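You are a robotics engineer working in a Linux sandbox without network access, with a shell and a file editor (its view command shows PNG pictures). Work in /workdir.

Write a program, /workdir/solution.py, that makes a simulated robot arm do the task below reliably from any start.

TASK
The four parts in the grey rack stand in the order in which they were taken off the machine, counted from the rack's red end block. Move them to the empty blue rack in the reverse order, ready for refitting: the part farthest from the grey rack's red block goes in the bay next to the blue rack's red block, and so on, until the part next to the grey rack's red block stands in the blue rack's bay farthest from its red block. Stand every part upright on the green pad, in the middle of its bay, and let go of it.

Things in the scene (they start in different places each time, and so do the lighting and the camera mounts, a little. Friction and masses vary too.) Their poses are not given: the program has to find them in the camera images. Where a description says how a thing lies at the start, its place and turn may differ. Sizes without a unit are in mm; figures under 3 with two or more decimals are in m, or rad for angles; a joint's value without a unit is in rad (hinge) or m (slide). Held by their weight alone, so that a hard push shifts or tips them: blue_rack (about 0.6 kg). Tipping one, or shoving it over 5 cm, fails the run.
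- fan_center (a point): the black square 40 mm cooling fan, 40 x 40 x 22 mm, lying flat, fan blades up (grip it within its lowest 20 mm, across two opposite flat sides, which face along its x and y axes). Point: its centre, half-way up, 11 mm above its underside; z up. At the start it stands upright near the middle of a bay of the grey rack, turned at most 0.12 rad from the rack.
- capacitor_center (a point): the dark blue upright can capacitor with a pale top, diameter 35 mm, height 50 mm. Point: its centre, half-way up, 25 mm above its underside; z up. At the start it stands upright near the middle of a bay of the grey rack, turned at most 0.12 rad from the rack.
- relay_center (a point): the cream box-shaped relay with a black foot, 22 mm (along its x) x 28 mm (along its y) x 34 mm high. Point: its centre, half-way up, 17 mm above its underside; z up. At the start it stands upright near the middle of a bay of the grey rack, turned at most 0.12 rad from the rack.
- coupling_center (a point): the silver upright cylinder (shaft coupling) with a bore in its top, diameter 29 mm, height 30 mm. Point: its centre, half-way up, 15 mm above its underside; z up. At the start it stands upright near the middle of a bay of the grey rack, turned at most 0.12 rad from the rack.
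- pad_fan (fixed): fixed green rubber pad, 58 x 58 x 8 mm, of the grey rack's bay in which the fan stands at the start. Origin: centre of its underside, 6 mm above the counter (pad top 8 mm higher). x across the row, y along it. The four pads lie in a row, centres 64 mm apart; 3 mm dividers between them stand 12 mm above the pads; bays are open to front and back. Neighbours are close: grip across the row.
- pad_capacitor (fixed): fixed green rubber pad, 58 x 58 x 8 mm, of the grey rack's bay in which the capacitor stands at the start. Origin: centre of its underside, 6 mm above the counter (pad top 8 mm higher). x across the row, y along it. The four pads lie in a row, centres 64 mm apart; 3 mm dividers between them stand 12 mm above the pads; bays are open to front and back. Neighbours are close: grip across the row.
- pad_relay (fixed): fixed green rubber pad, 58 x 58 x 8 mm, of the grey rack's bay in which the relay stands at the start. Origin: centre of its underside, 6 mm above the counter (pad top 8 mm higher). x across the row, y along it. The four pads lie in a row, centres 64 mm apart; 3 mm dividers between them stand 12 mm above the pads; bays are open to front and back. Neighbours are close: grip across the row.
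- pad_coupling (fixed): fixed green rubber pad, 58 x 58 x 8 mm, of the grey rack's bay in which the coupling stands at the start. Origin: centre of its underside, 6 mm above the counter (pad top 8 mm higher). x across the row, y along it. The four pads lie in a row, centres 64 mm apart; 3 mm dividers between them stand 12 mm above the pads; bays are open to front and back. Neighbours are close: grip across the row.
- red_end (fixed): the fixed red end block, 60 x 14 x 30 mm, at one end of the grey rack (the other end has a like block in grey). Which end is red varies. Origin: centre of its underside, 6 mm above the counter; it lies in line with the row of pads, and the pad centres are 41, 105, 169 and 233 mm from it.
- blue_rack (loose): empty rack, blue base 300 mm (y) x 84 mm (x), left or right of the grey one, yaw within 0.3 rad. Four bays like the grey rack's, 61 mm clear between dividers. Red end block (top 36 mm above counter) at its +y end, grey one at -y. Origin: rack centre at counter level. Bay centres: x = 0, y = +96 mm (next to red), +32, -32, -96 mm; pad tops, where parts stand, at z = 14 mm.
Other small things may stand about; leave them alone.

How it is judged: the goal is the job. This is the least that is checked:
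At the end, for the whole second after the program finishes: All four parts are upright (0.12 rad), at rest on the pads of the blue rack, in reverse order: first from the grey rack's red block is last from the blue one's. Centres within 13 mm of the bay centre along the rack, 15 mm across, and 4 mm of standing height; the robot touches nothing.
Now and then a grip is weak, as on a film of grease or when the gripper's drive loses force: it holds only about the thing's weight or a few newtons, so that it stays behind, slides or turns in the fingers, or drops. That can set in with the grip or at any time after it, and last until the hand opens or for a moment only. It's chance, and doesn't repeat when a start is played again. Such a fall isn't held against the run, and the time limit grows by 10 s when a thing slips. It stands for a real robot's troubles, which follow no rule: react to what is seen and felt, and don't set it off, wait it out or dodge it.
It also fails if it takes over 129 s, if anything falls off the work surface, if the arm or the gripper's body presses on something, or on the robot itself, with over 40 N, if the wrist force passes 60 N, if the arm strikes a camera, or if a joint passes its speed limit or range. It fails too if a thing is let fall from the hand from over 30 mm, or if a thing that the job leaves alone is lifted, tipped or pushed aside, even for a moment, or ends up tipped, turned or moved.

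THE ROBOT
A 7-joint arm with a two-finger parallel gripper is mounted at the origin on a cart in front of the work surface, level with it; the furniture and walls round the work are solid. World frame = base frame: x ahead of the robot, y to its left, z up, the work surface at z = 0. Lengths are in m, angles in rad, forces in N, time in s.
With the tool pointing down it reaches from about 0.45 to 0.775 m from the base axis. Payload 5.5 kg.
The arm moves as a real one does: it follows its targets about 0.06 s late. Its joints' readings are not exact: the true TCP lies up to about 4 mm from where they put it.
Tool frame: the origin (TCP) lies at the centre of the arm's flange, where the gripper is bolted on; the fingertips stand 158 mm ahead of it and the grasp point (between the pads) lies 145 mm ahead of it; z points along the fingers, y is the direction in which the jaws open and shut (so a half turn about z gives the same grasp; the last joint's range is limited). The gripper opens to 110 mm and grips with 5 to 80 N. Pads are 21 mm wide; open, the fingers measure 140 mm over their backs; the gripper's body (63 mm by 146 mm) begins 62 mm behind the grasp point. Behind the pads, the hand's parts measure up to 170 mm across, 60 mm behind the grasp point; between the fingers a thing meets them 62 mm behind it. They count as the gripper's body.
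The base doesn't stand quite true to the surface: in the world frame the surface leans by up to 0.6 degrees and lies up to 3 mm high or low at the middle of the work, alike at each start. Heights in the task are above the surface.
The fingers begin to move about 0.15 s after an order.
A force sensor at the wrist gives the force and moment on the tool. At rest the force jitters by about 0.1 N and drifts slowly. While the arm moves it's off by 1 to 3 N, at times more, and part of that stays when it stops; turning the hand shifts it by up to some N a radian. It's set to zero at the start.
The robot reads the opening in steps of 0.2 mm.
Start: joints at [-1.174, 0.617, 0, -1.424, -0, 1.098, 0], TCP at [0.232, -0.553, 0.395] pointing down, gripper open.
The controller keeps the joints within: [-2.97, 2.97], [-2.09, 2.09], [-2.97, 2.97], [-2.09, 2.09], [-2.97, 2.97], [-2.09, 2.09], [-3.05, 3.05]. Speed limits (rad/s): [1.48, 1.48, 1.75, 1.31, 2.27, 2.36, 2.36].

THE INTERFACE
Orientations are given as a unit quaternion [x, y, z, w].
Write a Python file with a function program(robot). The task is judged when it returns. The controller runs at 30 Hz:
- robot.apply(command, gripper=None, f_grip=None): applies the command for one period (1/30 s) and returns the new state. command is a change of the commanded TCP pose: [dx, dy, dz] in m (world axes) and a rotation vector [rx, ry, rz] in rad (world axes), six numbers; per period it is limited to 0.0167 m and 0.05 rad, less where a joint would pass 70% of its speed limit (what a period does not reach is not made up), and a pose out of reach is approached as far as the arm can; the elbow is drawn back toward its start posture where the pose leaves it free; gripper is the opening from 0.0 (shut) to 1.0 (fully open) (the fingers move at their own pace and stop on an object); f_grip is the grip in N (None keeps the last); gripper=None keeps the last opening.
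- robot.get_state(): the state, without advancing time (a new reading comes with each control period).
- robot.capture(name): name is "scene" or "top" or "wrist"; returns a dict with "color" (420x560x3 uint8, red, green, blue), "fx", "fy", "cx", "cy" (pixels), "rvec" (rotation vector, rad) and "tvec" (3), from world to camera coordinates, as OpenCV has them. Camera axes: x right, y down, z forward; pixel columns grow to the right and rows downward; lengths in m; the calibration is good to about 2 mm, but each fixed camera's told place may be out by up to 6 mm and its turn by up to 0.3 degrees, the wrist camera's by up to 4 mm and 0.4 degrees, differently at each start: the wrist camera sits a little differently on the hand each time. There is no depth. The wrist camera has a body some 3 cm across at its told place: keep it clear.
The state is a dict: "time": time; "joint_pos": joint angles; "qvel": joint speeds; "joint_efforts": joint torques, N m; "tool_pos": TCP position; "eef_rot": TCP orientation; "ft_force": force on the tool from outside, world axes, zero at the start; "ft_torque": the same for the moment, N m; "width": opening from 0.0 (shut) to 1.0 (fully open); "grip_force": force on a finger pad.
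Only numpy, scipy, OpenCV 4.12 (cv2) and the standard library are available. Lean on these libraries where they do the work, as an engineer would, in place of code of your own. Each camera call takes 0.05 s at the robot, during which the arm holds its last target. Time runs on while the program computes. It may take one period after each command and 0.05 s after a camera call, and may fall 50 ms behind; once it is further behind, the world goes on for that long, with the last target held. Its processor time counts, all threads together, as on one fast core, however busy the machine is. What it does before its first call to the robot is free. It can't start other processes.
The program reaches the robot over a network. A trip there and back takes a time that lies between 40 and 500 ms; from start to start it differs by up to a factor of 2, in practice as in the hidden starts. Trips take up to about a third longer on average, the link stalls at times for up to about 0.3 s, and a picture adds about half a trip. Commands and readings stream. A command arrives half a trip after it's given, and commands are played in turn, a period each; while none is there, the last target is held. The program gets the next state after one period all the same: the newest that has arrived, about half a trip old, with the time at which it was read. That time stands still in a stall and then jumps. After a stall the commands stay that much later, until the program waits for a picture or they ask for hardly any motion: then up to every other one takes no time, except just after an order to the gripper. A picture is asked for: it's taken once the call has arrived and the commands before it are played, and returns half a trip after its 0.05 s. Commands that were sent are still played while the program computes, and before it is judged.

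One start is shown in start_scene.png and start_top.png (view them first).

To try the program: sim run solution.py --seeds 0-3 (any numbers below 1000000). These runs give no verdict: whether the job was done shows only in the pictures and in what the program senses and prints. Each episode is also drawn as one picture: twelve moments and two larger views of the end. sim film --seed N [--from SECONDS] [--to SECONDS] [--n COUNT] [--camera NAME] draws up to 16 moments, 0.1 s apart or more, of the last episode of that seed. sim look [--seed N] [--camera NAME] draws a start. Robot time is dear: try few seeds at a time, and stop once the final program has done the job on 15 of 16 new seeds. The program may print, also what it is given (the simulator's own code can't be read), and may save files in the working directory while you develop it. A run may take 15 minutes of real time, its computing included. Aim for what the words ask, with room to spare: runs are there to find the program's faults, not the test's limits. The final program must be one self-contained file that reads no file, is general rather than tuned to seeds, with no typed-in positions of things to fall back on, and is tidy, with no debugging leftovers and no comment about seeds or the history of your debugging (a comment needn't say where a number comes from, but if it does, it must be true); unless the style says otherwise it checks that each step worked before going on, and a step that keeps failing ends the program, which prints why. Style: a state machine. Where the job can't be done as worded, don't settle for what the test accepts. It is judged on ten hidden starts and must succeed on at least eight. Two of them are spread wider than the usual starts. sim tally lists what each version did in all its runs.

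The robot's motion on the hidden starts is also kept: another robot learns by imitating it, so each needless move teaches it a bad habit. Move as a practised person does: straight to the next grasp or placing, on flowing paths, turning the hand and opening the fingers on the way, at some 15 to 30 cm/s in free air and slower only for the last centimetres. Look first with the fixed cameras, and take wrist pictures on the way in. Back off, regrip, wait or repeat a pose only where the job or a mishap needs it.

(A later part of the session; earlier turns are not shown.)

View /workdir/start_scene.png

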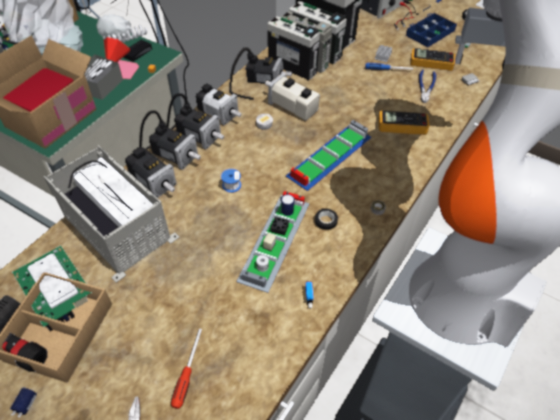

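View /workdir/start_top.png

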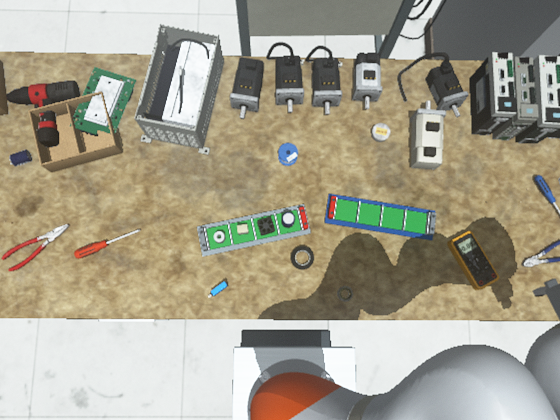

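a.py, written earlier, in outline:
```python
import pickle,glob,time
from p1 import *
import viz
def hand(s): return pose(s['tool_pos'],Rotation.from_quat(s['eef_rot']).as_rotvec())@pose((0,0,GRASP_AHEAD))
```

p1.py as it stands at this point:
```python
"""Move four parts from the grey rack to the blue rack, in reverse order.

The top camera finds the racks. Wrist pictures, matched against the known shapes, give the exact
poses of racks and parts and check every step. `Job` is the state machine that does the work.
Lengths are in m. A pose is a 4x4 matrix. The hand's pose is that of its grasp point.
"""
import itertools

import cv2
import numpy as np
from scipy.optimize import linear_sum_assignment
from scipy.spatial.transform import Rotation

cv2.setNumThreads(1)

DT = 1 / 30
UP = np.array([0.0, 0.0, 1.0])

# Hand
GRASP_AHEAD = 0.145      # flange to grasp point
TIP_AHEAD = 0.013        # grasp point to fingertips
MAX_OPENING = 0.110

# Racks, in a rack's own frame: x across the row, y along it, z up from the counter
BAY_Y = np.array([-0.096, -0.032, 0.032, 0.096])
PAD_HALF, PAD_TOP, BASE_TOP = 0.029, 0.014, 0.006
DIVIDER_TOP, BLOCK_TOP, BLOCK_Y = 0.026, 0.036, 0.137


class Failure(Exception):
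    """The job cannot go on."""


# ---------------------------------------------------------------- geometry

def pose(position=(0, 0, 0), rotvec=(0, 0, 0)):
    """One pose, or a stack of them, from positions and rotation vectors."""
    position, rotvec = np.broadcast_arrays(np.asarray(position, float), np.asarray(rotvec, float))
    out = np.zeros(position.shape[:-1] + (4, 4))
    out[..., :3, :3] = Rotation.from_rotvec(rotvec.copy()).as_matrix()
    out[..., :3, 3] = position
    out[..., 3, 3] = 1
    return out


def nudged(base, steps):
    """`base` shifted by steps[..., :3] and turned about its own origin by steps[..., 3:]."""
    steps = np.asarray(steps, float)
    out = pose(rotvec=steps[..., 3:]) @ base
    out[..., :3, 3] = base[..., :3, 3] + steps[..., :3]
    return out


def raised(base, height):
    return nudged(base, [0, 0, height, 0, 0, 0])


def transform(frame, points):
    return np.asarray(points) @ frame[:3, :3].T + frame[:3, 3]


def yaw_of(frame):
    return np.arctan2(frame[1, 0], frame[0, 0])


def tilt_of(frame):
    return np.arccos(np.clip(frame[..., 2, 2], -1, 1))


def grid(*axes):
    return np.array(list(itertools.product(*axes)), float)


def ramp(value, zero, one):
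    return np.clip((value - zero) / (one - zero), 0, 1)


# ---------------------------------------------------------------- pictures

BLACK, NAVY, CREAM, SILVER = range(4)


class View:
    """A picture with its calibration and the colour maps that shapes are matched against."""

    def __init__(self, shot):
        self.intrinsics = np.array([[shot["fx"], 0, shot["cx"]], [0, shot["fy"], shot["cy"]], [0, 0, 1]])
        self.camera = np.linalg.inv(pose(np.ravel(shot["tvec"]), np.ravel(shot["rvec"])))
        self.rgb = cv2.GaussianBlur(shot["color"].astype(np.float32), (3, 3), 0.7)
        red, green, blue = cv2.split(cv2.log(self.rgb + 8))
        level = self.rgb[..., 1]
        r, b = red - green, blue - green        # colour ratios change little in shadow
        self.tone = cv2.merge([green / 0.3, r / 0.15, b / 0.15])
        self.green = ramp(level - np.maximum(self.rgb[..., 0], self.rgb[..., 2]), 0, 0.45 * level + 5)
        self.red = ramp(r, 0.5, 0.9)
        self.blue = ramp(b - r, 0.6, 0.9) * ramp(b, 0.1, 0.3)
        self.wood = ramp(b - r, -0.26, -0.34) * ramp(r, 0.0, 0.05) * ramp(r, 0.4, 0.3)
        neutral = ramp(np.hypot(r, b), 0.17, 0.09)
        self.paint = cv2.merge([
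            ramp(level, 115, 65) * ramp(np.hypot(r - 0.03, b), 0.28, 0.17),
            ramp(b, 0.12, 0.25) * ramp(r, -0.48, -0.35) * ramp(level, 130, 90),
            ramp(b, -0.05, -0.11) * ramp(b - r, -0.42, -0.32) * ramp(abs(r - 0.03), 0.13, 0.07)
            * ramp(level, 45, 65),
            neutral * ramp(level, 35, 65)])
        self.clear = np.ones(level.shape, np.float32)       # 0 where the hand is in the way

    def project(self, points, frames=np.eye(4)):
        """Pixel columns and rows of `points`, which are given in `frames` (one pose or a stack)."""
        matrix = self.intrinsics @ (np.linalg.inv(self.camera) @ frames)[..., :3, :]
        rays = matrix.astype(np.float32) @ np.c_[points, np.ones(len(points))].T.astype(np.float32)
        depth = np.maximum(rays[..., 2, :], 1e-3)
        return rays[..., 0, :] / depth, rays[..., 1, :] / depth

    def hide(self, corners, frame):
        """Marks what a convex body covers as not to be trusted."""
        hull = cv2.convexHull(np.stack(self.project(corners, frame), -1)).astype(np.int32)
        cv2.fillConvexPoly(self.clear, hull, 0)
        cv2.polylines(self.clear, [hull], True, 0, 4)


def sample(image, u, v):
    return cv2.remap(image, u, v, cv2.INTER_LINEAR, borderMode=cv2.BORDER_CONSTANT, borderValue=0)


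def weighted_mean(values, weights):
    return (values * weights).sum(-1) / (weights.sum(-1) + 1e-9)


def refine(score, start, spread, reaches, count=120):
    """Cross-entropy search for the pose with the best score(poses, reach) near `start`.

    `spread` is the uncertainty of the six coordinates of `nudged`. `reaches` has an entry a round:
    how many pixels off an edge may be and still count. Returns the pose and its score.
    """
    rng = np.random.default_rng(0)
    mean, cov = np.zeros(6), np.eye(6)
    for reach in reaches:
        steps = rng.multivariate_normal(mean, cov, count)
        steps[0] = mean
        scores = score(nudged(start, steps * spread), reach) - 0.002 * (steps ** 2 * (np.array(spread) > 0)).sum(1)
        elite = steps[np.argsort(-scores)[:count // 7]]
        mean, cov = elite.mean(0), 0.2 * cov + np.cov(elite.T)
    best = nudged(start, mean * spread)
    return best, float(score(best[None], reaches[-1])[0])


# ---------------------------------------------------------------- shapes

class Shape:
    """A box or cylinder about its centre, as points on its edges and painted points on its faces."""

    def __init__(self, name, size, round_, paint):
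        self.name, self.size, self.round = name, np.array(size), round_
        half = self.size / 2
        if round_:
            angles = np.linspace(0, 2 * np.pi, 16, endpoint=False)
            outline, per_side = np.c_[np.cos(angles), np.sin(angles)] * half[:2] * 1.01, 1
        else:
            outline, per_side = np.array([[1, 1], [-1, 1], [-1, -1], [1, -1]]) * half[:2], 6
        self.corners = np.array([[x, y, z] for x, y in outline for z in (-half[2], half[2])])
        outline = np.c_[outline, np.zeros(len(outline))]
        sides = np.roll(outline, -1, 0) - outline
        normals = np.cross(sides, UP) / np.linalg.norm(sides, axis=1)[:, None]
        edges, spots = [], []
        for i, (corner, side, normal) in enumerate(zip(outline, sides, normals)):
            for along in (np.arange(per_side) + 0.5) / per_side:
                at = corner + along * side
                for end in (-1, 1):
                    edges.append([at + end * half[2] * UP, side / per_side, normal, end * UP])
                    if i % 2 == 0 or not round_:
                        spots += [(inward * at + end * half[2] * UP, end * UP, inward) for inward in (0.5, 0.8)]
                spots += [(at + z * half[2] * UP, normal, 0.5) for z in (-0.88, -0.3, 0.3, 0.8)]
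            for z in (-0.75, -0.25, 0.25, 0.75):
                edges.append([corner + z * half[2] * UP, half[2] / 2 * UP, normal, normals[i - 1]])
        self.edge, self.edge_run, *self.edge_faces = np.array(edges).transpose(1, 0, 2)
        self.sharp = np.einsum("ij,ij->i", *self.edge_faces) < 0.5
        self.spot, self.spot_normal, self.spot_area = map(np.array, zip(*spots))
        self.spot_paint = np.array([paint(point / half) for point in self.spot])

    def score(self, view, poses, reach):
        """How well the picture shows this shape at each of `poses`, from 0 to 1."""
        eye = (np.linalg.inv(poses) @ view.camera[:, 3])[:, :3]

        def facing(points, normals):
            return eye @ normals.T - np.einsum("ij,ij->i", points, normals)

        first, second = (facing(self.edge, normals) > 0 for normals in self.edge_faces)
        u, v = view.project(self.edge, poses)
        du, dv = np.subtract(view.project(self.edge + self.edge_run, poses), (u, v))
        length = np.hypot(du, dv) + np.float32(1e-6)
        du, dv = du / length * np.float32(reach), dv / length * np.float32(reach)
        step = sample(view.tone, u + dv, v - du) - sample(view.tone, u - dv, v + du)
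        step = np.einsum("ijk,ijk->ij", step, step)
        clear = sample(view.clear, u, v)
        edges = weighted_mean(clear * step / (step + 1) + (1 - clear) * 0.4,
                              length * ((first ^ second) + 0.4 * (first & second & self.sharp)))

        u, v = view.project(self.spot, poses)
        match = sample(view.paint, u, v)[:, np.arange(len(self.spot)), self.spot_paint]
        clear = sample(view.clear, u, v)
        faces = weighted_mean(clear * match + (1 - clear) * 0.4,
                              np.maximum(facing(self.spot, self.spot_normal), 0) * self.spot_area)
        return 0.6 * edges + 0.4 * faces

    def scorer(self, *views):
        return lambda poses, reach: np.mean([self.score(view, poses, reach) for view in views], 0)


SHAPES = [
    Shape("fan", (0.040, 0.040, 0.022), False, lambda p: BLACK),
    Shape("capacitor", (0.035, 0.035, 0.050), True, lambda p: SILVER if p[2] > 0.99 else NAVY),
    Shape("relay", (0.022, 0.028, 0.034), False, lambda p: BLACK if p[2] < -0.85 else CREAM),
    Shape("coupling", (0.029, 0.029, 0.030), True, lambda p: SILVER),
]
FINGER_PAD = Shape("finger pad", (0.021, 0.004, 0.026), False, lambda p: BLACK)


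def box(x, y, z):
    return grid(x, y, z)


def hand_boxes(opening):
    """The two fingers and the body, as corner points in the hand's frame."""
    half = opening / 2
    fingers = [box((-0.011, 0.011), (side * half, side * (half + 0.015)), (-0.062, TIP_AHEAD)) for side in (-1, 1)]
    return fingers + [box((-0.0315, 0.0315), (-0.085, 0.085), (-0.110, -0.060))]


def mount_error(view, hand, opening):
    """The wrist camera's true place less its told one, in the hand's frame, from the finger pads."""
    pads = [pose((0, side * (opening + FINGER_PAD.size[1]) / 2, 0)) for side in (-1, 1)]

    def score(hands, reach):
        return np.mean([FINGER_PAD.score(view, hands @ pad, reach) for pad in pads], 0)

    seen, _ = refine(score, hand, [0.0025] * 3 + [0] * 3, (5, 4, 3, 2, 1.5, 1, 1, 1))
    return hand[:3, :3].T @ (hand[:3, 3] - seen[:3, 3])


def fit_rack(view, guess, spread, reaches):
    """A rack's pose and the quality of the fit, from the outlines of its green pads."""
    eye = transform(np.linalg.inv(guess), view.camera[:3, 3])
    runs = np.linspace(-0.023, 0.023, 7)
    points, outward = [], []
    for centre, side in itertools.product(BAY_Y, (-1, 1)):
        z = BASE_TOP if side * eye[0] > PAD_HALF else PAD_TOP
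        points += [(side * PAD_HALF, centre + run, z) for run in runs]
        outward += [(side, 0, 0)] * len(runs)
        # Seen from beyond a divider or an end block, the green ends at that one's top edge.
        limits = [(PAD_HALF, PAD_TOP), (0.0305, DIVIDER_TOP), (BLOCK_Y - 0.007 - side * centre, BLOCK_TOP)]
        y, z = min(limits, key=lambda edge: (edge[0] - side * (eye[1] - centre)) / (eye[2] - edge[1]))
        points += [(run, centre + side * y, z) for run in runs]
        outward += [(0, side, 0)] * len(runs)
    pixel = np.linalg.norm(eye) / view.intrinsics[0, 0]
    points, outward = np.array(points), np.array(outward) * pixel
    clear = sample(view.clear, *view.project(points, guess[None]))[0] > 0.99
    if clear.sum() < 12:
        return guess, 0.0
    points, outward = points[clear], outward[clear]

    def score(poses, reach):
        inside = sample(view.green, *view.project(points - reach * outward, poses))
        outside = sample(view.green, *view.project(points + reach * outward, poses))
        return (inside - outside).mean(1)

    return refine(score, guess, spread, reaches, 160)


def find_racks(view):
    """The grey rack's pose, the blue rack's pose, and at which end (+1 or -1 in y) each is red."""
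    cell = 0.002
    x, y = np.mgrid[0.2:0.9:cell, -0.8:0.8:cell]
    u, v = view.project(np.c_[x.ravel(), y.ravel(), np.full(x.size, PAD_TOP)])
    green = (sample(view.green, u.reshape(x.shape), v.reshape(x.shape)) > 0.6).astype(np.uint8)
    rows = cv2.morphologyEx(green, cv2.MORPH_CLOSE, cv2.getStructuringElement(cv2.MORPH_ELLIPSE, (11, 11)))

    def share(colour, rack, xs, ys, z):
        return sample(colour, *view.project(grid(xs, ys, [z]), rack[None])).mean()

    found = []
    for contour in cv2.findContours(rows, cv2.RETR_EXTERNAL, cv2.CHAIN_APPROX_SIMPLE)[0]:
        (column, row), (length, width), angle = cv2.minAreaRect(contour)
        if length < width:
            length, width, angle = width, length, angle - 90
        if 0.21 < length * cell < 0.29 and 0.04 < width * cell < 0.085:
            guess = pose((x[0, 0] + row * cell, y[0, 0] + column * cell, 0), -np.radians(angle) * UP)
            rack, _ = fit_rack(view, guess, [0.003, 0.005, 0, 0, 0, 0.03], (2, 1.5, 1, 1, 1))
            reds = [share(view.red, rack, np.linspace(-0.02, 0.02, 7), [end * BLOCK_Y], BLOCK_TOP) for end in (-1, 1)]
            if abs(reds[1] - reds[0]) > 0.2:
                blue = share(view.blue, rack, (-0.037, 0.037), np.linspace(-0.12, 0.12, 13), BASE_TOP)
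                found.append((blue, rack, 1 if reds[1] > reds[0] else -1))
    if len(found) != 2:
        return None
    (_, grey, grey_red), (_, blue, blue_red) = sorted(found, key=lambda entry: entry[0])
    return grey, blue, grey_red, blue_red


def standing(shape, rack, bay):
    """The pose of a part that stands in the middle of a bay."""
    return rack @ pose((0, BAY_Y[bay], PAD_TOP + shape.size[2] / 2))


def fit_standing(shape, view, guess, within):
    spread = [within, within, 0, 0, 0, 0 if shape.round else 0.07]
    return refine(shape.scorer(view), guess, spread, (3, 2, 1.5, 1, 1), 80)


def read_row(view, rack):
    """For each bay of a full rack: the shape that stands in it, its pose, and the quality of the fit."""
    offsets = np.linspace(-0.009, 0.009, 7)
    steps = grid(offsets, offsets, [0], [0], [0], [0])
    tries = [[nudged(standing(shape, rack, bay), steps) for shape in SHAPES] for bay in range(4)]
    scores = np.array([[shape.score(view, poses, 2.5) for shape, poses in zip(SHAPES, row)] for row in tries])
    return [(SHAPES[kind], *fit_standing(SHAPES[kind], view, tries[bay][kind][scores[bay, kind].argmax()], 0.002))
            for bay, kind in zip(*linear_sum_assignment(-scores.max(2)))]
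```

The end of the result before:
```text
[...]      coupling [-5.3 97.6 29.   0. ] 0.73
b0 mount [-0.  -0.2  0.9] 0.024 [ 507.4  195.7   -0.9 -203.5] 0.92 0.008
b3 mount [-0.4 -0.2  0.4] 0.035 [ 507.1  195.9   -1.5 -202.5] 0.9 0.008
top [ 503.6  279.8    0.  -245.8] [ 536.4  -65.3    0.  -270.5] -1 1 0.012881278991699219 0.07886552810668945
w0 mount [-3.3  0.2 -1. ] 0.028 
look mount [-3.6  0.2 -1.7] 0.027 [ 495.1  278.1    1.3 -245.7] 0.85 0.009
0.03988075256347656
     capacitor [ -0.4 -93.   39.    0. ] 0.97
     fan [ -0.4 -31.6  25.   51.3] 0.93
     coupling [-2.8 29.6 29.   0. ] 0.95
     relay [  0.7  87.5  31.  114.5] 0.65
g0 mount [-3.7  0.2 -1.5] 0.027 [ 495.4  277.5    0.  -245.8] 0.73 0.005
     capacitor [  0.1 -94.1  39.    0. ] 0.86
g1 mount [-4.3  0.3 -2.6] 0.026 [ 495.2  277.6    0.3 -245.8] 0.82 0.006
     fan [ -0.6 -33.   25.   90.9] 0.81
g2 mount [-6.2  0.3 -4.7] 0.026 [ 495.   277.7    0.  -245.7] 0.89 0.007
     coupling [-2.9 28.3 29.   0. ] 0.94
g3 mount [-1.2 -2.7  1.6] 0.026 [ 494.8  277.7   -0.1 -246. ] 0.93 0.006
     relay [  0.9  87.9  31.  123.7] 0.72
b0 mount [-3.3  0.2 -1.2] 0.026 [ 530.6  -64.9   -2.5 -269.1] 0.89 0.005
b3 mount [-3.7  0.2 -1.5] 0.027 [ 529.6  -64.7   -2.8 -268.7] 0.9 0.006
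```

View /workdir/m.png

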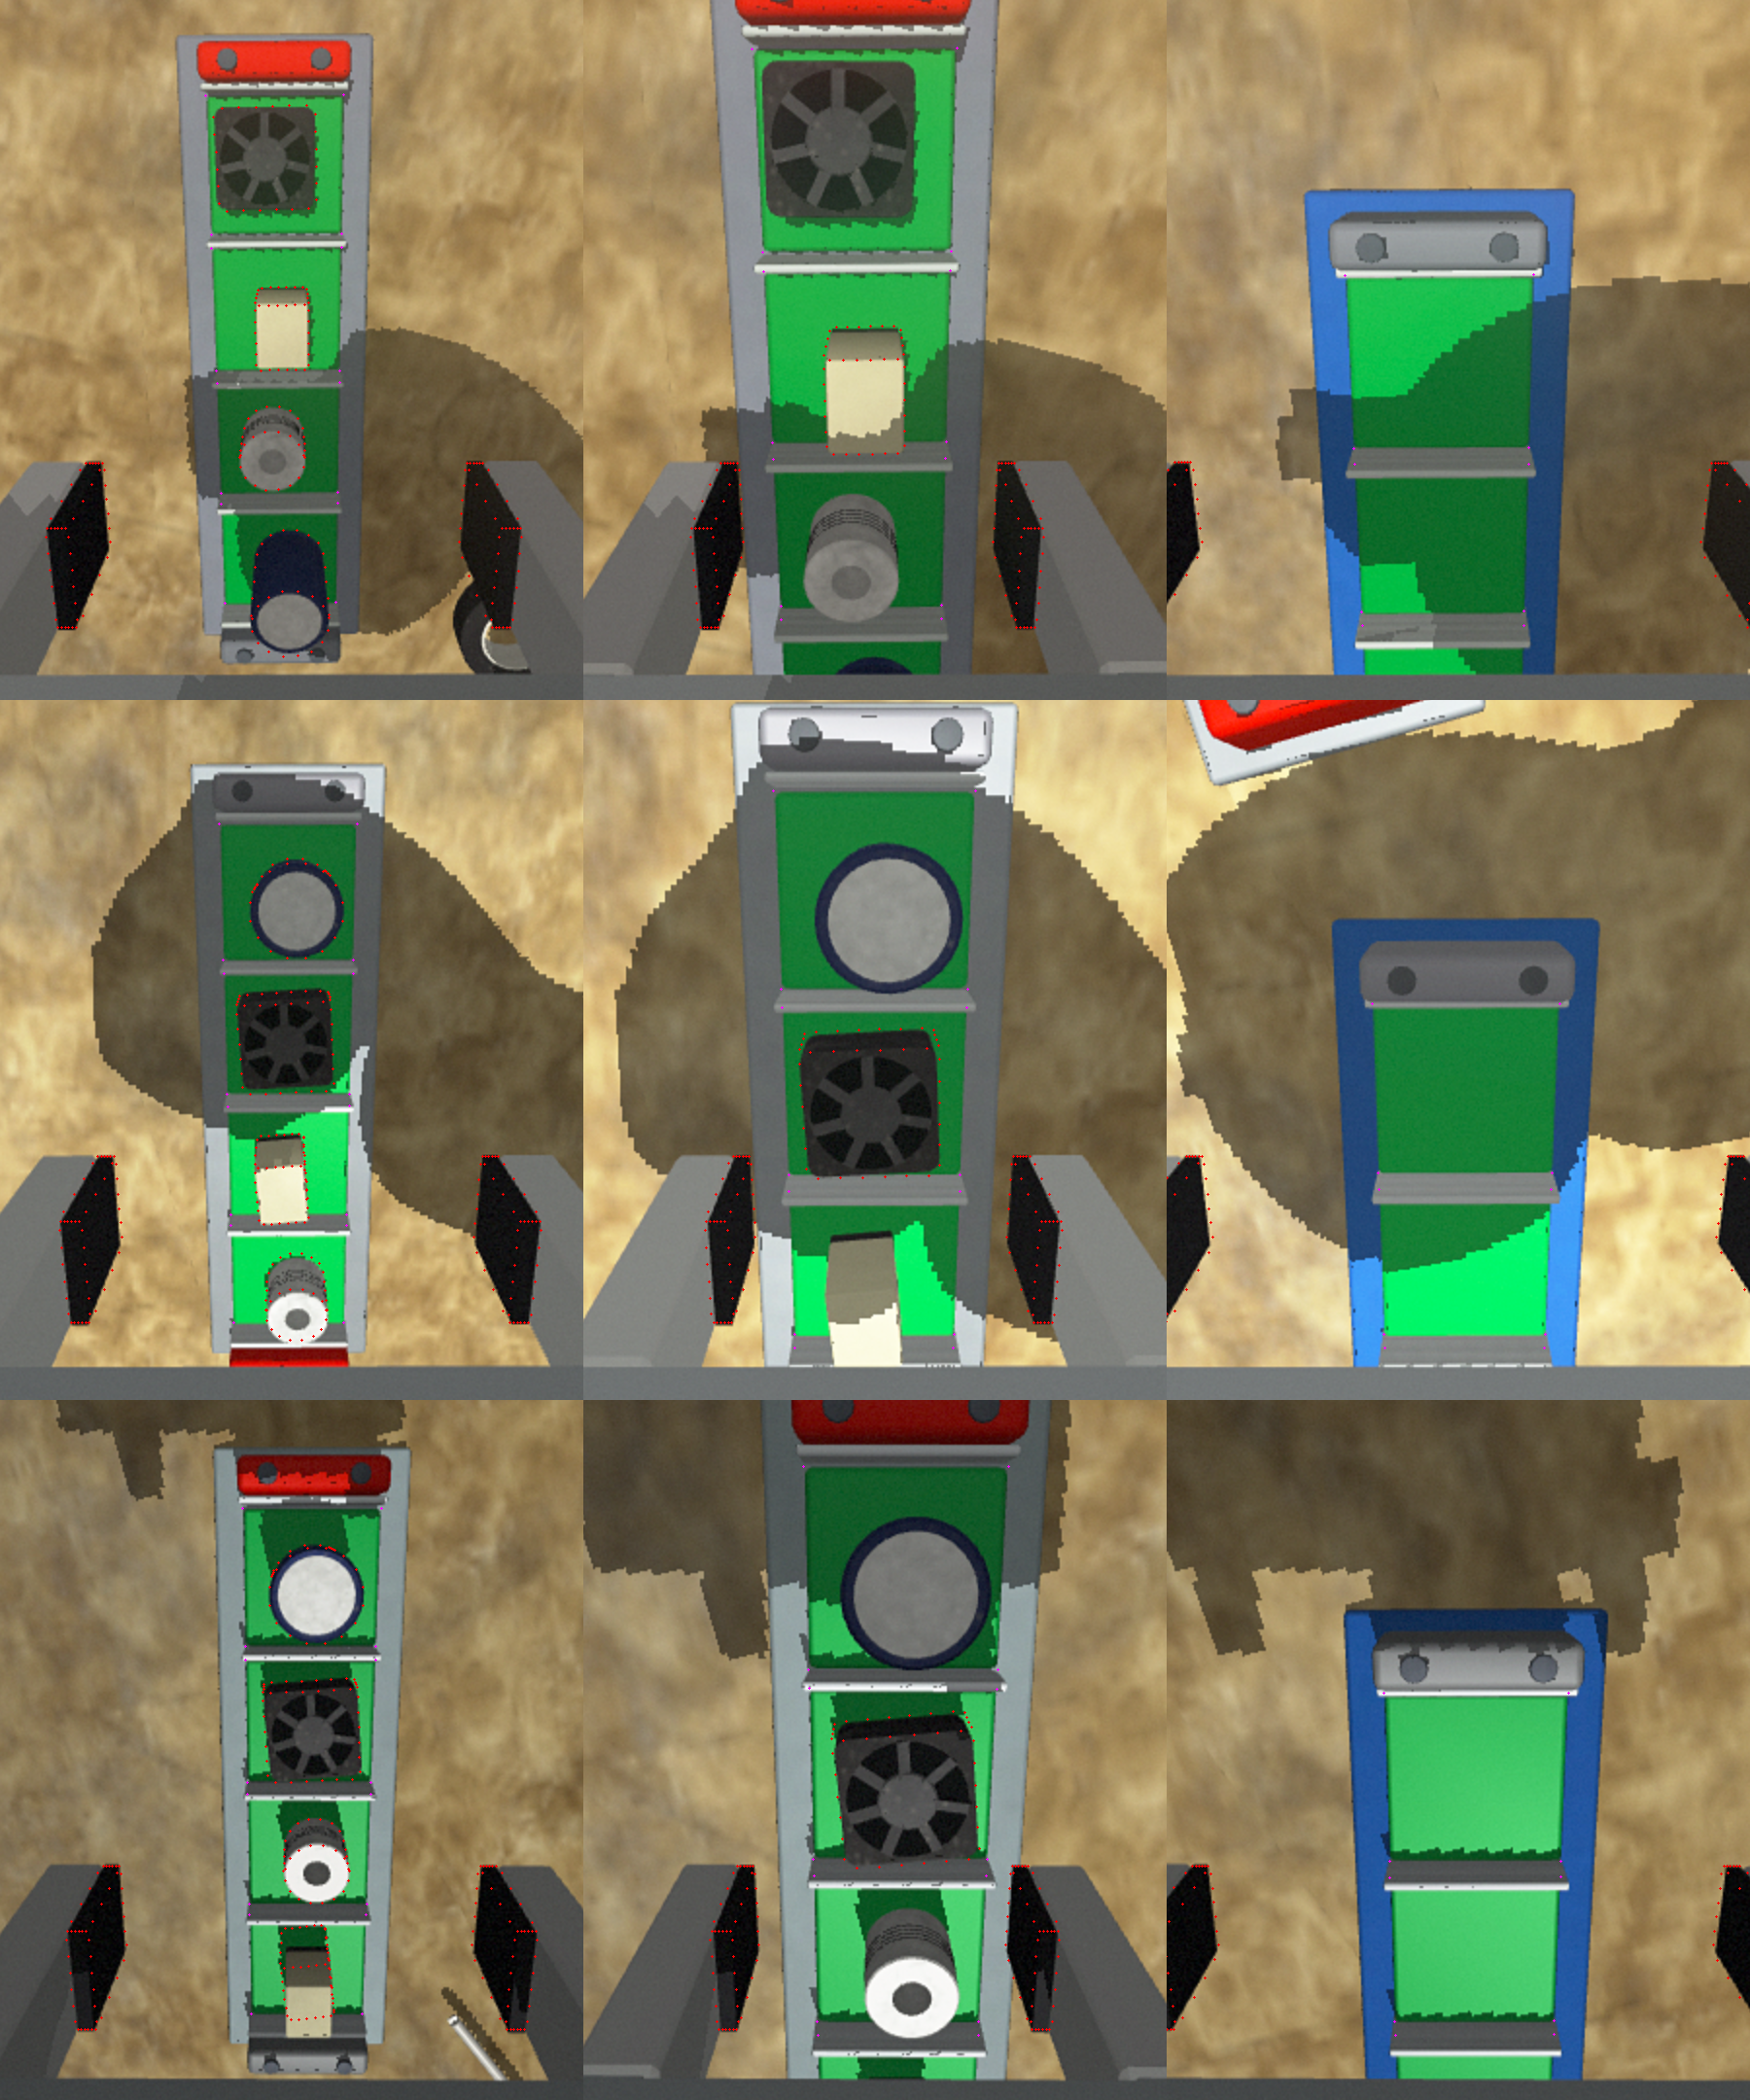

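```bash
cd /workdir; python3 - <<'E'
s=open('p1.py').read()
old=s[s.index("        self.rgb = cv2.Gauss"):s.index("        neutral = ramp")]
new='''        rgb = cv2.GaussianBlur(shot["color"].astype(np.float32), (3, 3), 0.5)
        red, green, blue = cv2.split(cv2.log(rgb + 8))
        level = rgb[..., 1]
        r, b = red - green, blue - green        # colour ratios change little in shadow
        self.green = ramp(level - np.maximum(rgb[..., 0], rgb[..., 2]), 0, 0.45 * level + 5)
        self.red = ramp(r, 0.5, 0.9)
        self.blue = ramp(b - r, 0.6, 0.9) * ramp(b, 0.1, 0.3)
        self.wood = ramp(b - r, -0.26, -0.34) * ramp(r, 0.0, 0.05) * ramp(r, 0.4, 0.3)
        # Edges are steps in `tone`. Pads, rack and counter get one brightness, so shadows on them make none.
        ground = np.maximum(np.maximum(self.green, self.blue), self.wood * ramp(b - r, -0.34, -0.44))
        self.tone = cv2.GaussianBlur(cv2.merge([
            (1 - ground) * (green - 4.9) / 0.35, np.clip(r, -0.5, 0.5) / 0.15, np.clip(b, -0.5, 0.5) / 0.15]), (3, 3), 0.7)
'''
s=s.replace(old,new).replace("(-0.110, -0.060))]","(-0.110, -0.072))]").replace("(-0.062, TIP_AHEAD)","(-0.075, TIP_AHEAD)")
open('p1.py','w').write(s)
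E
cat > b.py <<'E'
import pickle,glob,time
import p1
from p1 import *
np.set_printoptions(precision=1,suppress=True,linewidth=150)
def hand(s): return pose(s['tool_pos'],Rotation.from_quat(s['eef_rot']).as_rotvec())@pose((0,0,GRASP_AHEAD))
D=[[(View(c),hand(s),s['width']*.11) for t,c,s in pickle.load(open(f,'rb'))[2:] if t in('w0','look','g1','g2','b0')] for f in sorted(glob.glob('d/q_*'))]
for size in [(21,4,26),(21,3,26),(21,3.5,26),(21,3.5,25),(21,3.5,27),(20,3.5,26),(22,3.5,26)]:
  for gap in (0,-.0005,-.001):
    sh=Shape('p',np.array(size)/1000,False,lambda p:0); Q=[];S=[]
    for L in D:
        E=[]
        for v,H,w in L:
            pads=[pose((0,sd*(w+gap+sh.size[1])/2,.013-sh.size[2]/2)) for sd in(-1,1)]
            T,q=refine(lambda h,r:np.mean([sh.score(v,h@p,r) for p in pads],0),H,[.0025]*3+[0]*3,(5,4,3,2,1.5,1,1,1))
            Q.append(q);E.append(1000*H[:3,:3].T@(H-T)[:3,3])
        S.append(np.array(E))
    S=np.array(S); print(size,gap,round(np.mean(Q),3),S.std(1).mean(0),S[:,:,2].mean(0),S.mean(1).ravel())
E
python3 b.py
```

```text
(21, 4, 26) 0 0.757 [0.9 0.  1.4] [ 0.1 -0.4 -1.7 -3.7 -0. ] [-2.6 -3.  -1.1 -0.7 -0.2 -0.3 -4.   0.2 -2. ]
(21, 4, 26) -0.0005 0.742 [0.7 0.  1. ] [ 0.6  0.3 -0.8 -2.1  0.5] [-2.  -3.  -0.3 -0.2 -0.2  0.6 -3.5  0.2 -1.2]
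(21, 4, 26) -0.001 0.722 [0.5 0.1 0.7] [ 1.1  1.  -0.  -0.7  1. ] [-1.6 -3.   0.4  0.2 -0.2  1.3 -2.9  0.2 -0.4]
(21, 3, 26) 0 0.829 [0.4 0.1 0.5] [1.4 1.1 0.8 0.  1.3] [-1.2 -3.   1.   0.4 -0.2  1.7 -2.6  0.2  0.2]
(21, 3, 26) -0.0005 0.828 [0.2 0.  0.1] [1.9 1.8 1.7 1.6 1.8] [-0.7 -3.   1.8  1.  -0.2  2.7 -2.1  0.2  0.9]
(21, 3, 26) -0.001 0.824 [0.1 0.  0.2] [2.3 2.6 2.6 2.8 2.3] [-0.2 -3.   2.5  1.5 -0.2  3.5 -1.6  0.2  1.6]
(21, 3.5, 26) 0 0.813 [0.6 0.  0.9] [ 0.8  0.3 -0.4 -1.7  0.7] [-2.  -3.  -0.  -0.1 -0.2  0.8 -3.4  0.2 -1. ]
(21, 3.5, 26) -0.0005 0.807 [0.5 0.  0.6] [ 1.3  1.   0.6 -0.4  1.2] [-1.4 -3.   0.8  0.4 -0.2  1.6 -2.8  0.2 -0.2]
(21, 3.5, 26) -0.001 0.799 [0.2 0.  0.3] [1.7 1.7 1.6 1.  1.7] [-0.9 -3.   1.6  0.9 -0.2  2.4 -2.3  0.2  0.6]
(21, 3.5, 25) 0 0.813 [0.7 0.  0.9] [ 1.4  1.1  0.5 -0.8  1.6] [-1.9 -3.1  0.9 -0.2 -0.2  1.6 -3.5  0.2 -0.2]
(21, 3.5, 25) -0.0005 0.81 [0.5 0.  0.6] [2.  1.7 1.4 0.4 2.1] [-1.4 -3.   1.6  0.4 -0.2  2.4 -2.9  0.2  0.6]
(21, 3.5, 25) -0.001 0.806 [0.2 0.  0.3] [2.5 2.4 2.3 1.8 2.5] [-0.9 -3.   2.4  0.9 -0.2  3.2 -2.2  0.2  1.3]
(21, 3.5, 27) 0 0.796 [0.6 0.  1. ] [-0.1 -0.4 -1.2 -2.6 -0.1] [-1.9 -3.  -0.8 -0.2 -0.2  0.1 -3.3  0.3 -1.8]
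(21, 3.5, 27) -0.0005 0.784 [0.4 0.  0.7] [ 0.4  0.4 -0.3 -1.2  0.5] [-1.4 -3.   0.   0.3 -0.2  0.8 -2.8  0.2 -1. ]
(21, 3.5, 27) -0.001 0.767 [0.2 0.  0.3] [1.  1.1 0.7 0.3 1. ] [-0.9 -3.   0.8  0.9 -0.2  1.7 -2.3  0.2 -0.2]
(20, 3.5, 26) 0 0.811 [0.7 0.1 0.8] [ 0.8  0.4 -0.1 -1.4  0.7] [-2.  -3.1  0.2 -0.1 -0.2  0.9 -3.4  0.2 -0.9]
(20, 3.5, 26) -0.0005 0.812 [0.5 0.  0.5] [ 1.3  1.2  0.8 -0.   1.2] [-1.5 -3.1  1.   0.4 -0.2  1.8 -2.9  0.2 -0.1]
(20, 3.5, 26) -0.001 0.81 [0.2 0.  0.2] [1.8 1.9 1.7 1.3 1.7] [-0.8 -3.1  1.8  0.9 -0.2  2.6 -2.3  0.2  0.7]
(22, 3.5, 26) 0 0.775 [0.6 0.1 1.1] [ 0.6  0.2 -0.4 -2.3  0.7] [-2.1 -3.  -0.1 -0.2 -0.2  0.7 -3.4  0.2 -1.3]
(22, 3.5, 26) -0.0005 0.759 [0.4 0.1 0.7] [ 1.1  0.9  0.5 -0.8  1.2] [-1.6 -3.1  0.7  0.3 -0.2  1.5 -2.8  0.2 -0.4]
(22, 3.5, 26) -0.001 0.741 [0.2 0.  0.4] [1.7 1.7 1.5 0.6 1.6] [-1.1 -3.1  1.6  0.8 -0.2  2.3 -2.4  0.2  0.5]
```

```bash
cd /workdir; python3 - <<'E'
s=open('p1.py').read()
s=s.replace("(0.021, 0.004, 0.026)","(0.021, 0.003, 0.026)")
s=s.replace("    pads = [pose((0, side * (opening + FINGER_PAD.size[1]) / 2, 0)) for side in (-1, 1)]","    pads = [pose((0, side * (opening + 0.0025) / 2, 0)) for side in (-1, 1)]")
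s=s.replace('''def box(x, y, z):
    return grid(x, y, z)


''','')
s=s.replace("[box((","[grid((")
s=s.replace("from scipy.optimize import linear_sum_assignment\n","from scipy.ndimage import uniform_filter1d\nfrom scipy.optimize import linear_sum_assignment\nfrom scipy.spatial import cKDTree\n")
s=s.replace("import Rotation\n","import Rotation, Slerp\n")
s=s.replace("MAX_OPENING = 0.110\n","""MAX_OPENING = 0.110
GRIP_FORCE = 15.0        # N: ample for these parts, and they slide in the fingers before the wrist is overloaded
FINGER_ROOM = 0.022      # how much wider than a part the fingers open

# Arm
SPEED, SLOW_SPEED, ACCELERATION = 0.28, 0.06, 0.9
JOINT_RANGE = np.array([2.97, 2.09, 2.97, 2.09, 2.97, 2.09, 3.05])
JOINT_SPEED = np.array([1.48, 1.48, 1.75, 1.31, 2.27, 2.36, 2.36])
""")
open('p1.py','w').write(s)
E
cat > p2.py <<'E'


# ---------------------------------------------------------------- motion

def hand_down(position, yaw):
    """The hand pointing down, its jaws along the heading `yaw` and its camera on that heading's right."""
    return pose(position, yaw * UP) @ pose(rotvec=np.pi * np.array([1, 1, 0]) / np.sqrt(2))


def jaw_heading(hand):
    """Heading of the jaws, counted so that turning between two headings avoids the last joint's stop."""
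    return (np.arctan2(hand[1, 1], hand[0, 1]) + 2.2) % (2 * np.pi) - 2.2


def joint_angles(hands):
    """Approximate joint angles, elbow up, for a stack of hand poses."""
    upper, fore, shoulder, flange = 0.42, 0.40, 0.36, 0.126
    wrist = hands[:, :3, 3] - (GRASP_AHEAD + flange) * hands[:, :3, 2] - shoulder * UP
    base = np.arctan2(wrist[:, 1], wrist[:, 0])
    elbow = np.arccos(np.clip(((wrist ** 2).sum(1) - upper ** 2 - fore ** 2) / (2 * upper * fore), -1, 1))
    lean = (np.arctan2(np.hypot(wrist[:, 0], wrist[:, 1]), wrist[:, 2])
            - np.arctan2(fore * np.sin(elbow), upper + fore * np.cos(elbow)))
    forearm = Rotation.from_euler("ZY", np.c_[base, lean + elbow])
    last = (forearm.inv() * Rotation.from_matrix(hands[:, :3, :3])).as_euler("ZYZ")
    return np.c_[base, lean, 0 * base, -elbow, last]


def reachable(hands):
    """Whether all these poses are clear of the joint stops and of the arm's and wrist's singularities."""
    q = joint_angles(np.array(hands))
    return bool((abs(q) < JOINT_RANGE - 0.06).all() and (q[:, 3] < -0.5).all() and (q[:, 5] > 0.25).all()
                and (abs(q[:, 4]) < 1.9).all())


def rounded_path(corners):
    """Dense points along a polyline whose corners are rounded, less so on steep legs."""
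    t = np.linspace(0, 1, 25)[1:, None]
    points = [corners[0][None]]
    for i in range(1, len(corners) - 1):
        ends = []
        for j in (i - 1, i + 1):
            leg = corners[j] - corners[i]
            length = np.linalg.norm(leg) + 1e-9
            most = 0.05 if abs(leg[2]) > 0.6 * length else 0.08
            ends.append(corners[i] + leg * min(most / length, 0.9 if j in (0, len(corners) - 1) else 0.5))
        points.append(points[-1][-1] + t * (ends[0] - points[-1][-1]))
        points.append((1 - t) ** 2 * ends[0] + 2 * t * (1 - t) * corners[i] + t ** 2 * ends[1])
    points.append(points[-1][-1] + t * (corners[-1] - points[-1][-1]))
    return np.vstack(points)


def trajectory(start, via, goal, slow_last=0.0, speed=SPEED):
    """Hand poses, one a period, from rest at `start` past the points `via` to rest at `goal`.

    The hand turns between the first and the last of `via`. It covers the last `slow_last` slowly.
    """
    corners = [start[:3, 3], *via, goal[:3, 3]]
    points = rounded_path(corners)
    run = np.r_[0, np.cumsum(np.linalg.norm(np.diff(points, axis=0), axis=1) + 1e-7)]
    turn_from, turn_to = 0, run[-1]
    if len(via) > 1:
        turn_from, turn_to = (run[np.linalg.norm(points - p, axis=1).argmin()] for p in (via[0], via[-1]))
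        turn_from, turn_to = min(turn_from, 0.4 * run[-1]), max(turn_to, 0.6 * run[-1])
    headings = [jaw_heading(hand) for hand in (start, goal)]
    leans = Slerp([0, 1], Rotation.from_matrix(
        [(pose(rotvec=-yaw * UP) @ hand)[:3, :3] for yaw, hand in zip(headings, (start, goal))]))

    def poses_at(s):
        share = ramp(s, turn_from, turn_to)
        share = np.clip(share * share * (3 - 2 * share), 0, 1)
        turn = Rotation.from_rotvec(np.outer(np.interp(share, (0, 1), headings), UP)) * leans(share)
        return pose(np.transpose([np.interp(s, run, axis) for axis in points.T]), turn.as_rotvec())

    s, ds = np.linspace(0, run[-1], max(20, int(run[-1] / 0.002)), retstep=True)
    poses = poses_at(s)
    bend = np.linalg.norm(np.gradient(np.gradient(poses[:, :3, 3], axis=0), axis=0), axis=1) / ds ** 2
    joint_rate = abs(np.gradient(np.unwrap(joint_angles(poses), axis=0), axis=0)) / ds
    limit = np.minimum(np.sqrt(ACCELERATION / (bend + 1e-9)), (0.52 * JOINT_SPEED / (joint_rate + 1e-9)).min(1))
    limit = np.minimum(limit, np.where(run[-1] - s < slow_last, SLOW_SPEED, speed))
    limit[[0, -1]] = 0
    pace = np.sqrt((limit ** 2 + 2 * ACCELERATION * abs(s[:, None] - s)).min(1))
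    times = np.r_[0, np.cumsum(2 * ds / (pace[1:] + pace[:-1]))]
    progress = np.interp(np.arange(-DT, times[-1] + 3 * DT, DT), times, s)
    return poses_at(uniform_filter1d(progress, 5, mode="nearest"))


class Arm:
    """The robot, commanded and read at the grasp point."""

    def __init__(self, robot):
        self.robot = robot
        self.state = robot.get_state()
        self.target = self.hand
        self.opening = self.width
        self.mount = None       # correction to the wrist camera's told place
        self.delay = 0.3        # from a command to the reading that shows it

    @property
    def hand(self):
        flange = pose(self.state["tool_pos"], Rotation.from_quat(self.state["eef_rot"]).as_rotvec())
        return flange @ pose(GRASP_AHEAD * UP)

    @property
    def width(self):
        return self.state["width"] * MAX_OPENING

    @property
    def force(self):
        return np.array(self.state["ft_force"])

    @property
    def time(self):
        return self.state["time"]

    def step(self, target):
        old, new = (hand @ pose(-GRASP_AHEAD * UP) for hand in (self.target, target))
        turn = Rotation.from_matrix(new[:3, :3] @ old[:3, :3].T).as_rotvec()
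        self.state = self.robot.apply(np.r_[new[:3, 3] - old[:3, 3], turn],
                                      gripper=min(self.opening / MAX_OPENING, 1.0), f_grip=GRIP_FORCE)
        self.target = target

    def hold(self, seconds, until=lambda: False):
        """Keeps the pose until `until()` is true or the time is up. Tells whether it came true."""
        for _ in range(round(seconds / DT)):
            self.step(self.target)
            if until():
                return True
        return False

    def follow(self, poses, stop_if=lambda: False):
        """Plays a trajectory. Brakes along it and returns False once `stop_if()` is true."""
        for i, target in enumerate(poses):
            self.step(target)
            if stop_if():
                for ahead in (1, 2, 2.6, 3):
                    self.step(between(poses, i + ahead))
                return False
        return True

    def gap(self):
        return np.linalg.norm((self.hand - self.target)[:3, 3])

    def look(self):
        """A wrist picture from rest, with the camera's mount corrected and the hand masked."""
        self.hold(DT)
        asked = self.time
        view = View(self.robot.capture("wrist"))
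        self.state = self.robot.get_state()
        self.delay = 0.5 * self.delay + 0.5 * max(0.1, 0.6 * (self.time - asked))
        if self.gap() > 0.002:
            self.hold(0.3 + self.delay, lambda: self.gap() < 0.001)
            if self.gap() > 0.001:      # the controller cut a command short: count on from where the arm is
                self.target = self.hand
        if self.mount is None:
            self.mount = mount_error(view, self.hand, self.width)
        view.camera[:3, 3] += self.hand[:3, :3] @ self.mount
        for corners in hand_boxes(self.width):
            view.hide(corners, self.hand)
        return view


def between(poses, index):
    """The pose at a fractional index of a trajectory."""
    first, second = (poses[min(int(index) + k, len(poses) - 1)] for k in (0, 1))
    turn = Rotation.from_matrix(second[:3, :3] @ first[:3, :3].T).as_rotvec()
    return nudged(first, index % 1 * np.r_[(second - first)[:3, 3], turn])
E
cat > p3.py <<'E'


class Part:
    def __init__(self, shape, where, bay):
        self.shape, self.name = shape, shape.name
        self.pose = where
        self.bay = bay
        self.placed = False


class Job:
    def __init__(self, robot):
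        self.arm = Arm(robot)

    def run(self):
        state = self.survey
        while state:
            state = state()

    def survey(self):
        self.top = View(self.arm.robot.capture("top"))
        self.grey, self.blue, self.grey_red, self.blue_red = find_racks(self.top)
        return self.read

    def read(self):
        arm = self.arm
        arm.opening = 0.07
        arm.follow(trajectory(arm.target, [], hand_down(transform(self.grey, (0, -0.055, 0.215)), yaw_of(self.grey))))
        view = arm.look()
        rough = self.grey
        self.grey, q = fit_rack(view, rough, [.007, .007, .004, 0, 0, .015], (6, 5, 4, 3, 2, 1.5, 1, 1, 1, 1))
        self.blue[:3, 3] += (self.grey - rough)[:3, 3]
        row = read_row(view, self.grey)
        print(arm.time, arm.delay, arm.mount, q, [(s.name, round(q, 2)) for s, _, q in row])
        self.parts = [Part(s, T, 3 - i if self.grey_red == self.blue_red else i) for i, (s, T, q) in enumerate(row)]
        self.parts.sort(key=lambda p: np.linalg.norm((p.pose - self.blue)[:3, 3]))
        return self.all

    def all(self):
        arm = self.arm
        for n, part in enumerate(self.parts):
            sh = part.shape
            g = hand_down(part.pose[:3, 3] + UP * max(0.003, 0.017 - sh.size[2] / 2), yaw_of(part.pose))
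            up = lambda T, z: np.r_[T[:2, 3], z]
            arm.opening = sh.size[0] + FINGER_ROOM
            arm.follow(trajectory(arm.target, [up(arm.target, .1)] * (n > 0) + [up(g, .1)], g, 0.015))
            arm.opening = 0
            arm.hold(2, lambda: arm.state["grip_force"] > 0.7 * GRIP_FORCE)
            print(sh.name, "grip", round(arm.time, 2), arm.width, arm.state["grip_force"], arm.force.round(1))
            held = np.linalg.inv(g) @ part.pose
            h = raised(standing(sh, self.blue, part.bay) @ np.linalg.inv(held), 0.03)
            arm.follow(trajectory(arm.target, [up(g, .115), up(h, .115)], h))
            view = arm.look()
            if arm.width < 0.01:
                print("LOST"); return
            old = self.blue
            self.blue, q = fit_rack(view, old, [.003, .003, .002, 0, 0, .006], (8, 6, 4, 3, 2, 1.5, 1, 1, 1))
            print("  blue", ((self.blue - old)[:3, 3] * 1000).round(1), round(q, 2), self.blue[2, 3].round(4), arm.force.round(1))
            goal = standing(sh, self.blue, part.bay) @ np.linalg.inv(held)
            f0 = arm.force
            arm.follow(trajectory(arm.target, [], raised(goal, 0.0015), 0.01))
            for i in range(40):
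                arm.step(raised(arm.target, -0.00013))
                if arm.force[2] - f0[2] > 4: break
            print("  contact", round(1000 * (arm.hand - goal)[2, 3], 1), round(1000 * (arm.target - goal)[2, 3], 1), arm.force - f0, arm.delay)
            arm.opening = sh.size[0] + FINGER_ROOM
            arm.hold(0.3)
            view = arm.look()
            T, q = fit_standing(sh, view, standing(sh, self.blue, part.bay), 0.002)
            print("  placed", (1000 * (np.linalg.inv(standing(sh, self.blue, part.bay)) @ T)[:3, 3]).round(1), round(q, 2), arm.width, arm.time)
        arm.follow(trajectory(arm.target, [up(arm.target, .13)], hand_down(transform(self.blue, (0, -0.055, 0.215)), yaw_of(self.blue))))
        arm.look()


def program(robot):
    Job(robot).run()
E
cat > wrap.py <<'E'


_program = program
def program(robot):
    import pickle, time as _t, traceback
    class Rec:
        def __init__(s): s.pics=[]; s.states=[]
        def get_state(s): return robot.get_state()
        def apply(s,c,gripper=None,f_grip=None):
            st=robot.apply(c,gripper=gripper,f_grip=f_grip); s.states.append((st,gripper,np.array(c))); return st
        def capture(s,n):
            c=robot.capture(n); s.pics.append((n,c,robot.get_state())); return c
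    r=Rec()
    try: _program(r)
    except Exception: print(traceback.format_exc())
    f='d/r_%d.pkl'%(_t.time()*1000%1e9); print(f)
    pickle.dump((r.pics,r.states),open(f,'wb'))
E
cat p1.py p2.py p3.py wrap.py > dev.py; sim run dev.py --seeds 1-3
```

```text
seed 1: ran (31.47 s, 0.28 s of it while the program computed)
  peaks (forces smoothed over 0.04 s; joint_speed as a share of its limit): {'wrist_N': 34.13, 'joint_speed': 0.51}
  printed:
    2.8 0.2300099999999999 [-0.00095636 -0.00297975  0.00208549] 0.8162071108818054 [('fan', 0.75), ('relay', 0.82), ('coupling', 0.86), ('capacitor', 0.83)]
    capacitor grip 4.72 0.03459276018099548 14.997860491275787 [-0.4 -0.   0.1]
      blue [-2.4 -1.4  0.6] 0.87 -0.0035 [-0.7 -0.3 -0.7]
      contact 1.7 1.0 [-1.61411795 -1.8083127  12.40140918] 0.19249500000000003
      placed [ 0.2 -0.5  0. ] 0.83 0.056742081447963805 8.475
    coupling grip 11.48 0.028619909502262446 14.99841570854187 [-0.6  0.1  0.1]
      blue [-0.1 -0.1 -0.4] 0.79 -0.0039 [-0.4 -0.  -0.9]
      contact 2.3 1.2 [-0.60758109 -1.45025624 12.50676061] 0.13309874999999965
      placed [0.1 0.2 0. ] 0.76 0.050769230769230775 15.175
    relay grip 18.23 0.0214027149321267 14.968841671943665 [-0.3  0.1  0.2]
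      blue [-0.1  0.2 -0.4] 0.86 -0.0043 [-0.4 -0.5 -0.2]
      contact 2.7 1.2 [-1.27856471 -1.46398234 14.36414871] 0.13201968749999998
      placed [-0.   2.4  0. ] 0.83 0.043800904977375564 21.9167
    fan grip 24.95 0.039819004524886875 14.993417412042618 [-0.1  0.7 -0.3]
      blue [-0.   0.1 -0.3] 0.62 -0.0046 [-0.5 -0.2 -0.7]
      contact 2.7 1.2 [-6.58251868 -1.16373152 30.89926655] 0.15175992187499981
      placed [0.1 1.4 0. ] 0.7 0.061968325791855204 28.7667
    d/r_215610842.pkl
seed 2: ran (31.92 s, 0.23 s of it while the program computed)
  peaks (forces smoothed over 0.04 s; joint_speed as a share of its limit): {'wrist_N': 31.38, 'joint_speed': 0.5}
  printed:
    3.9917 0.21500999999999998 [-0.00200866  0.00023125  0.00059154] 0.8253256678581238 [('capacitor', 0.91), ('fan', 0.79), ('coupling', 0.92), ('relay', 0.91)]
    capacitor grip 5.72 0.03459276018099548 15.002701878547668 [-0.4 -0.4  0.1]
      blue [ 2.9  1.5 -3.5] 0.57 -0.0041 [-0.1 -0.1 -0.1]
      contact 0.9 0.3 [-2.428504    0.26369819  9.93451577] 0.19501499999999988
      placed [0.  0.1 0. ] 0.76 0.05699095022624435 9.5583
    fan grip 12.43 0.039819004524886875 14.8778235912323 [-0.  -0.1 -0.3]
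      blue [-0.4  0.6 -2. ] 0.77 -0.006 [-0.2 -0.3 -0.8]
      contact 3.0 1.4 [-7.65514828  1.42595193 31.52763325] 0.13249874999999958
      placed [0.2 0.8 0. ] 0.67 0.06171945701357466 15.9417
    coupling grip 18.91 0.028619909502262446 14.999913275241852 [ 0.  -0.5 -0.1]
      blue [-0.3 -0.2  1. ] 0.8 -0.005 [-0.1 -0.3 -0.8]
      contact 3.1 1.4 [-6.68123408  1.30291023 29.83329351] 0.15313468750000014
      placed [ 0.  -0.3  0. ] 0.86 0.050769230769230775 22.5
    relay grip 25.38 0.0214027149321267 14.997179210186005 [-0.1 -0.2 -0.3]
      blue [-0.4 -0.  -0.3] 0.9 -0.0053 [-0.3 -0.2 -0.4]
      contact 2.3 1.2 [-7.57444934 -0.09430771 29.86565852] 0.15328867187500006
      placed [-0.1 -0.7  0. ] 0.88 0.043800904977375564 28.9917
    d/r_215611605.pkl
seed 3: ran (20.04 s, 0.33 s of it while the program computed)
  peaks (forces smoothed over 0.04 s; joint_speed as a share of its limit): {'wrist_N': 29.42, 'joint_speed': 0.47}
  printed:
    2.5167 0.22251000000000007 [ 0.00094913 -0.00024702  0.00273675] 0.8326416015625 [('capacitor', 0.89), ('fan', 0.86), ('relay', 0.87), ('coupling', 0.86)]
    coupling grip 4.52 0.028619909502262446 15.022996366024017 [ 0.7 -0.4 -0.7]
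      blue [-1.8 -2.1 -0.7] 0.6 -0.0042 [-0.2 -0.2 -1.2]
      contact 1.8 1.2 [-2.47894767 -0.16832102 16.32969677] 0.16126500000000019
      placed [-0.2 -2.   0. ] 0.8 0.05101809954751131 7.4333
    relay grip 9.67 0.0214027149321267 14.991627037525177 [-0.1 -0.2 -0.5]
      blue [-0.2  0.2 -0.2] 0.87 -0.0044 [ 0.2 -0.5 -0.8]
      contact 2.4 1.2 [-6.00257904 -0.60374841 26.81414617] 0.15655125000000025
      placed [-0.1  2.2  0. ] 0.84 0.043800904977375564 13.075
    fan grip 15.93 0.039819004524886875 14.996544867753983 [ 0.3 -0.3 -0.2]
    LOST
    d/r_215604019.pkl
seed 1 drawn, picture: /workdir/pics/film_7_1.png
seed 2 drawn, picture: /workdir/pics/film_7_2.png
seed 3 drawn, picture: /workdir/pics/film_7_3.png
3 run
```

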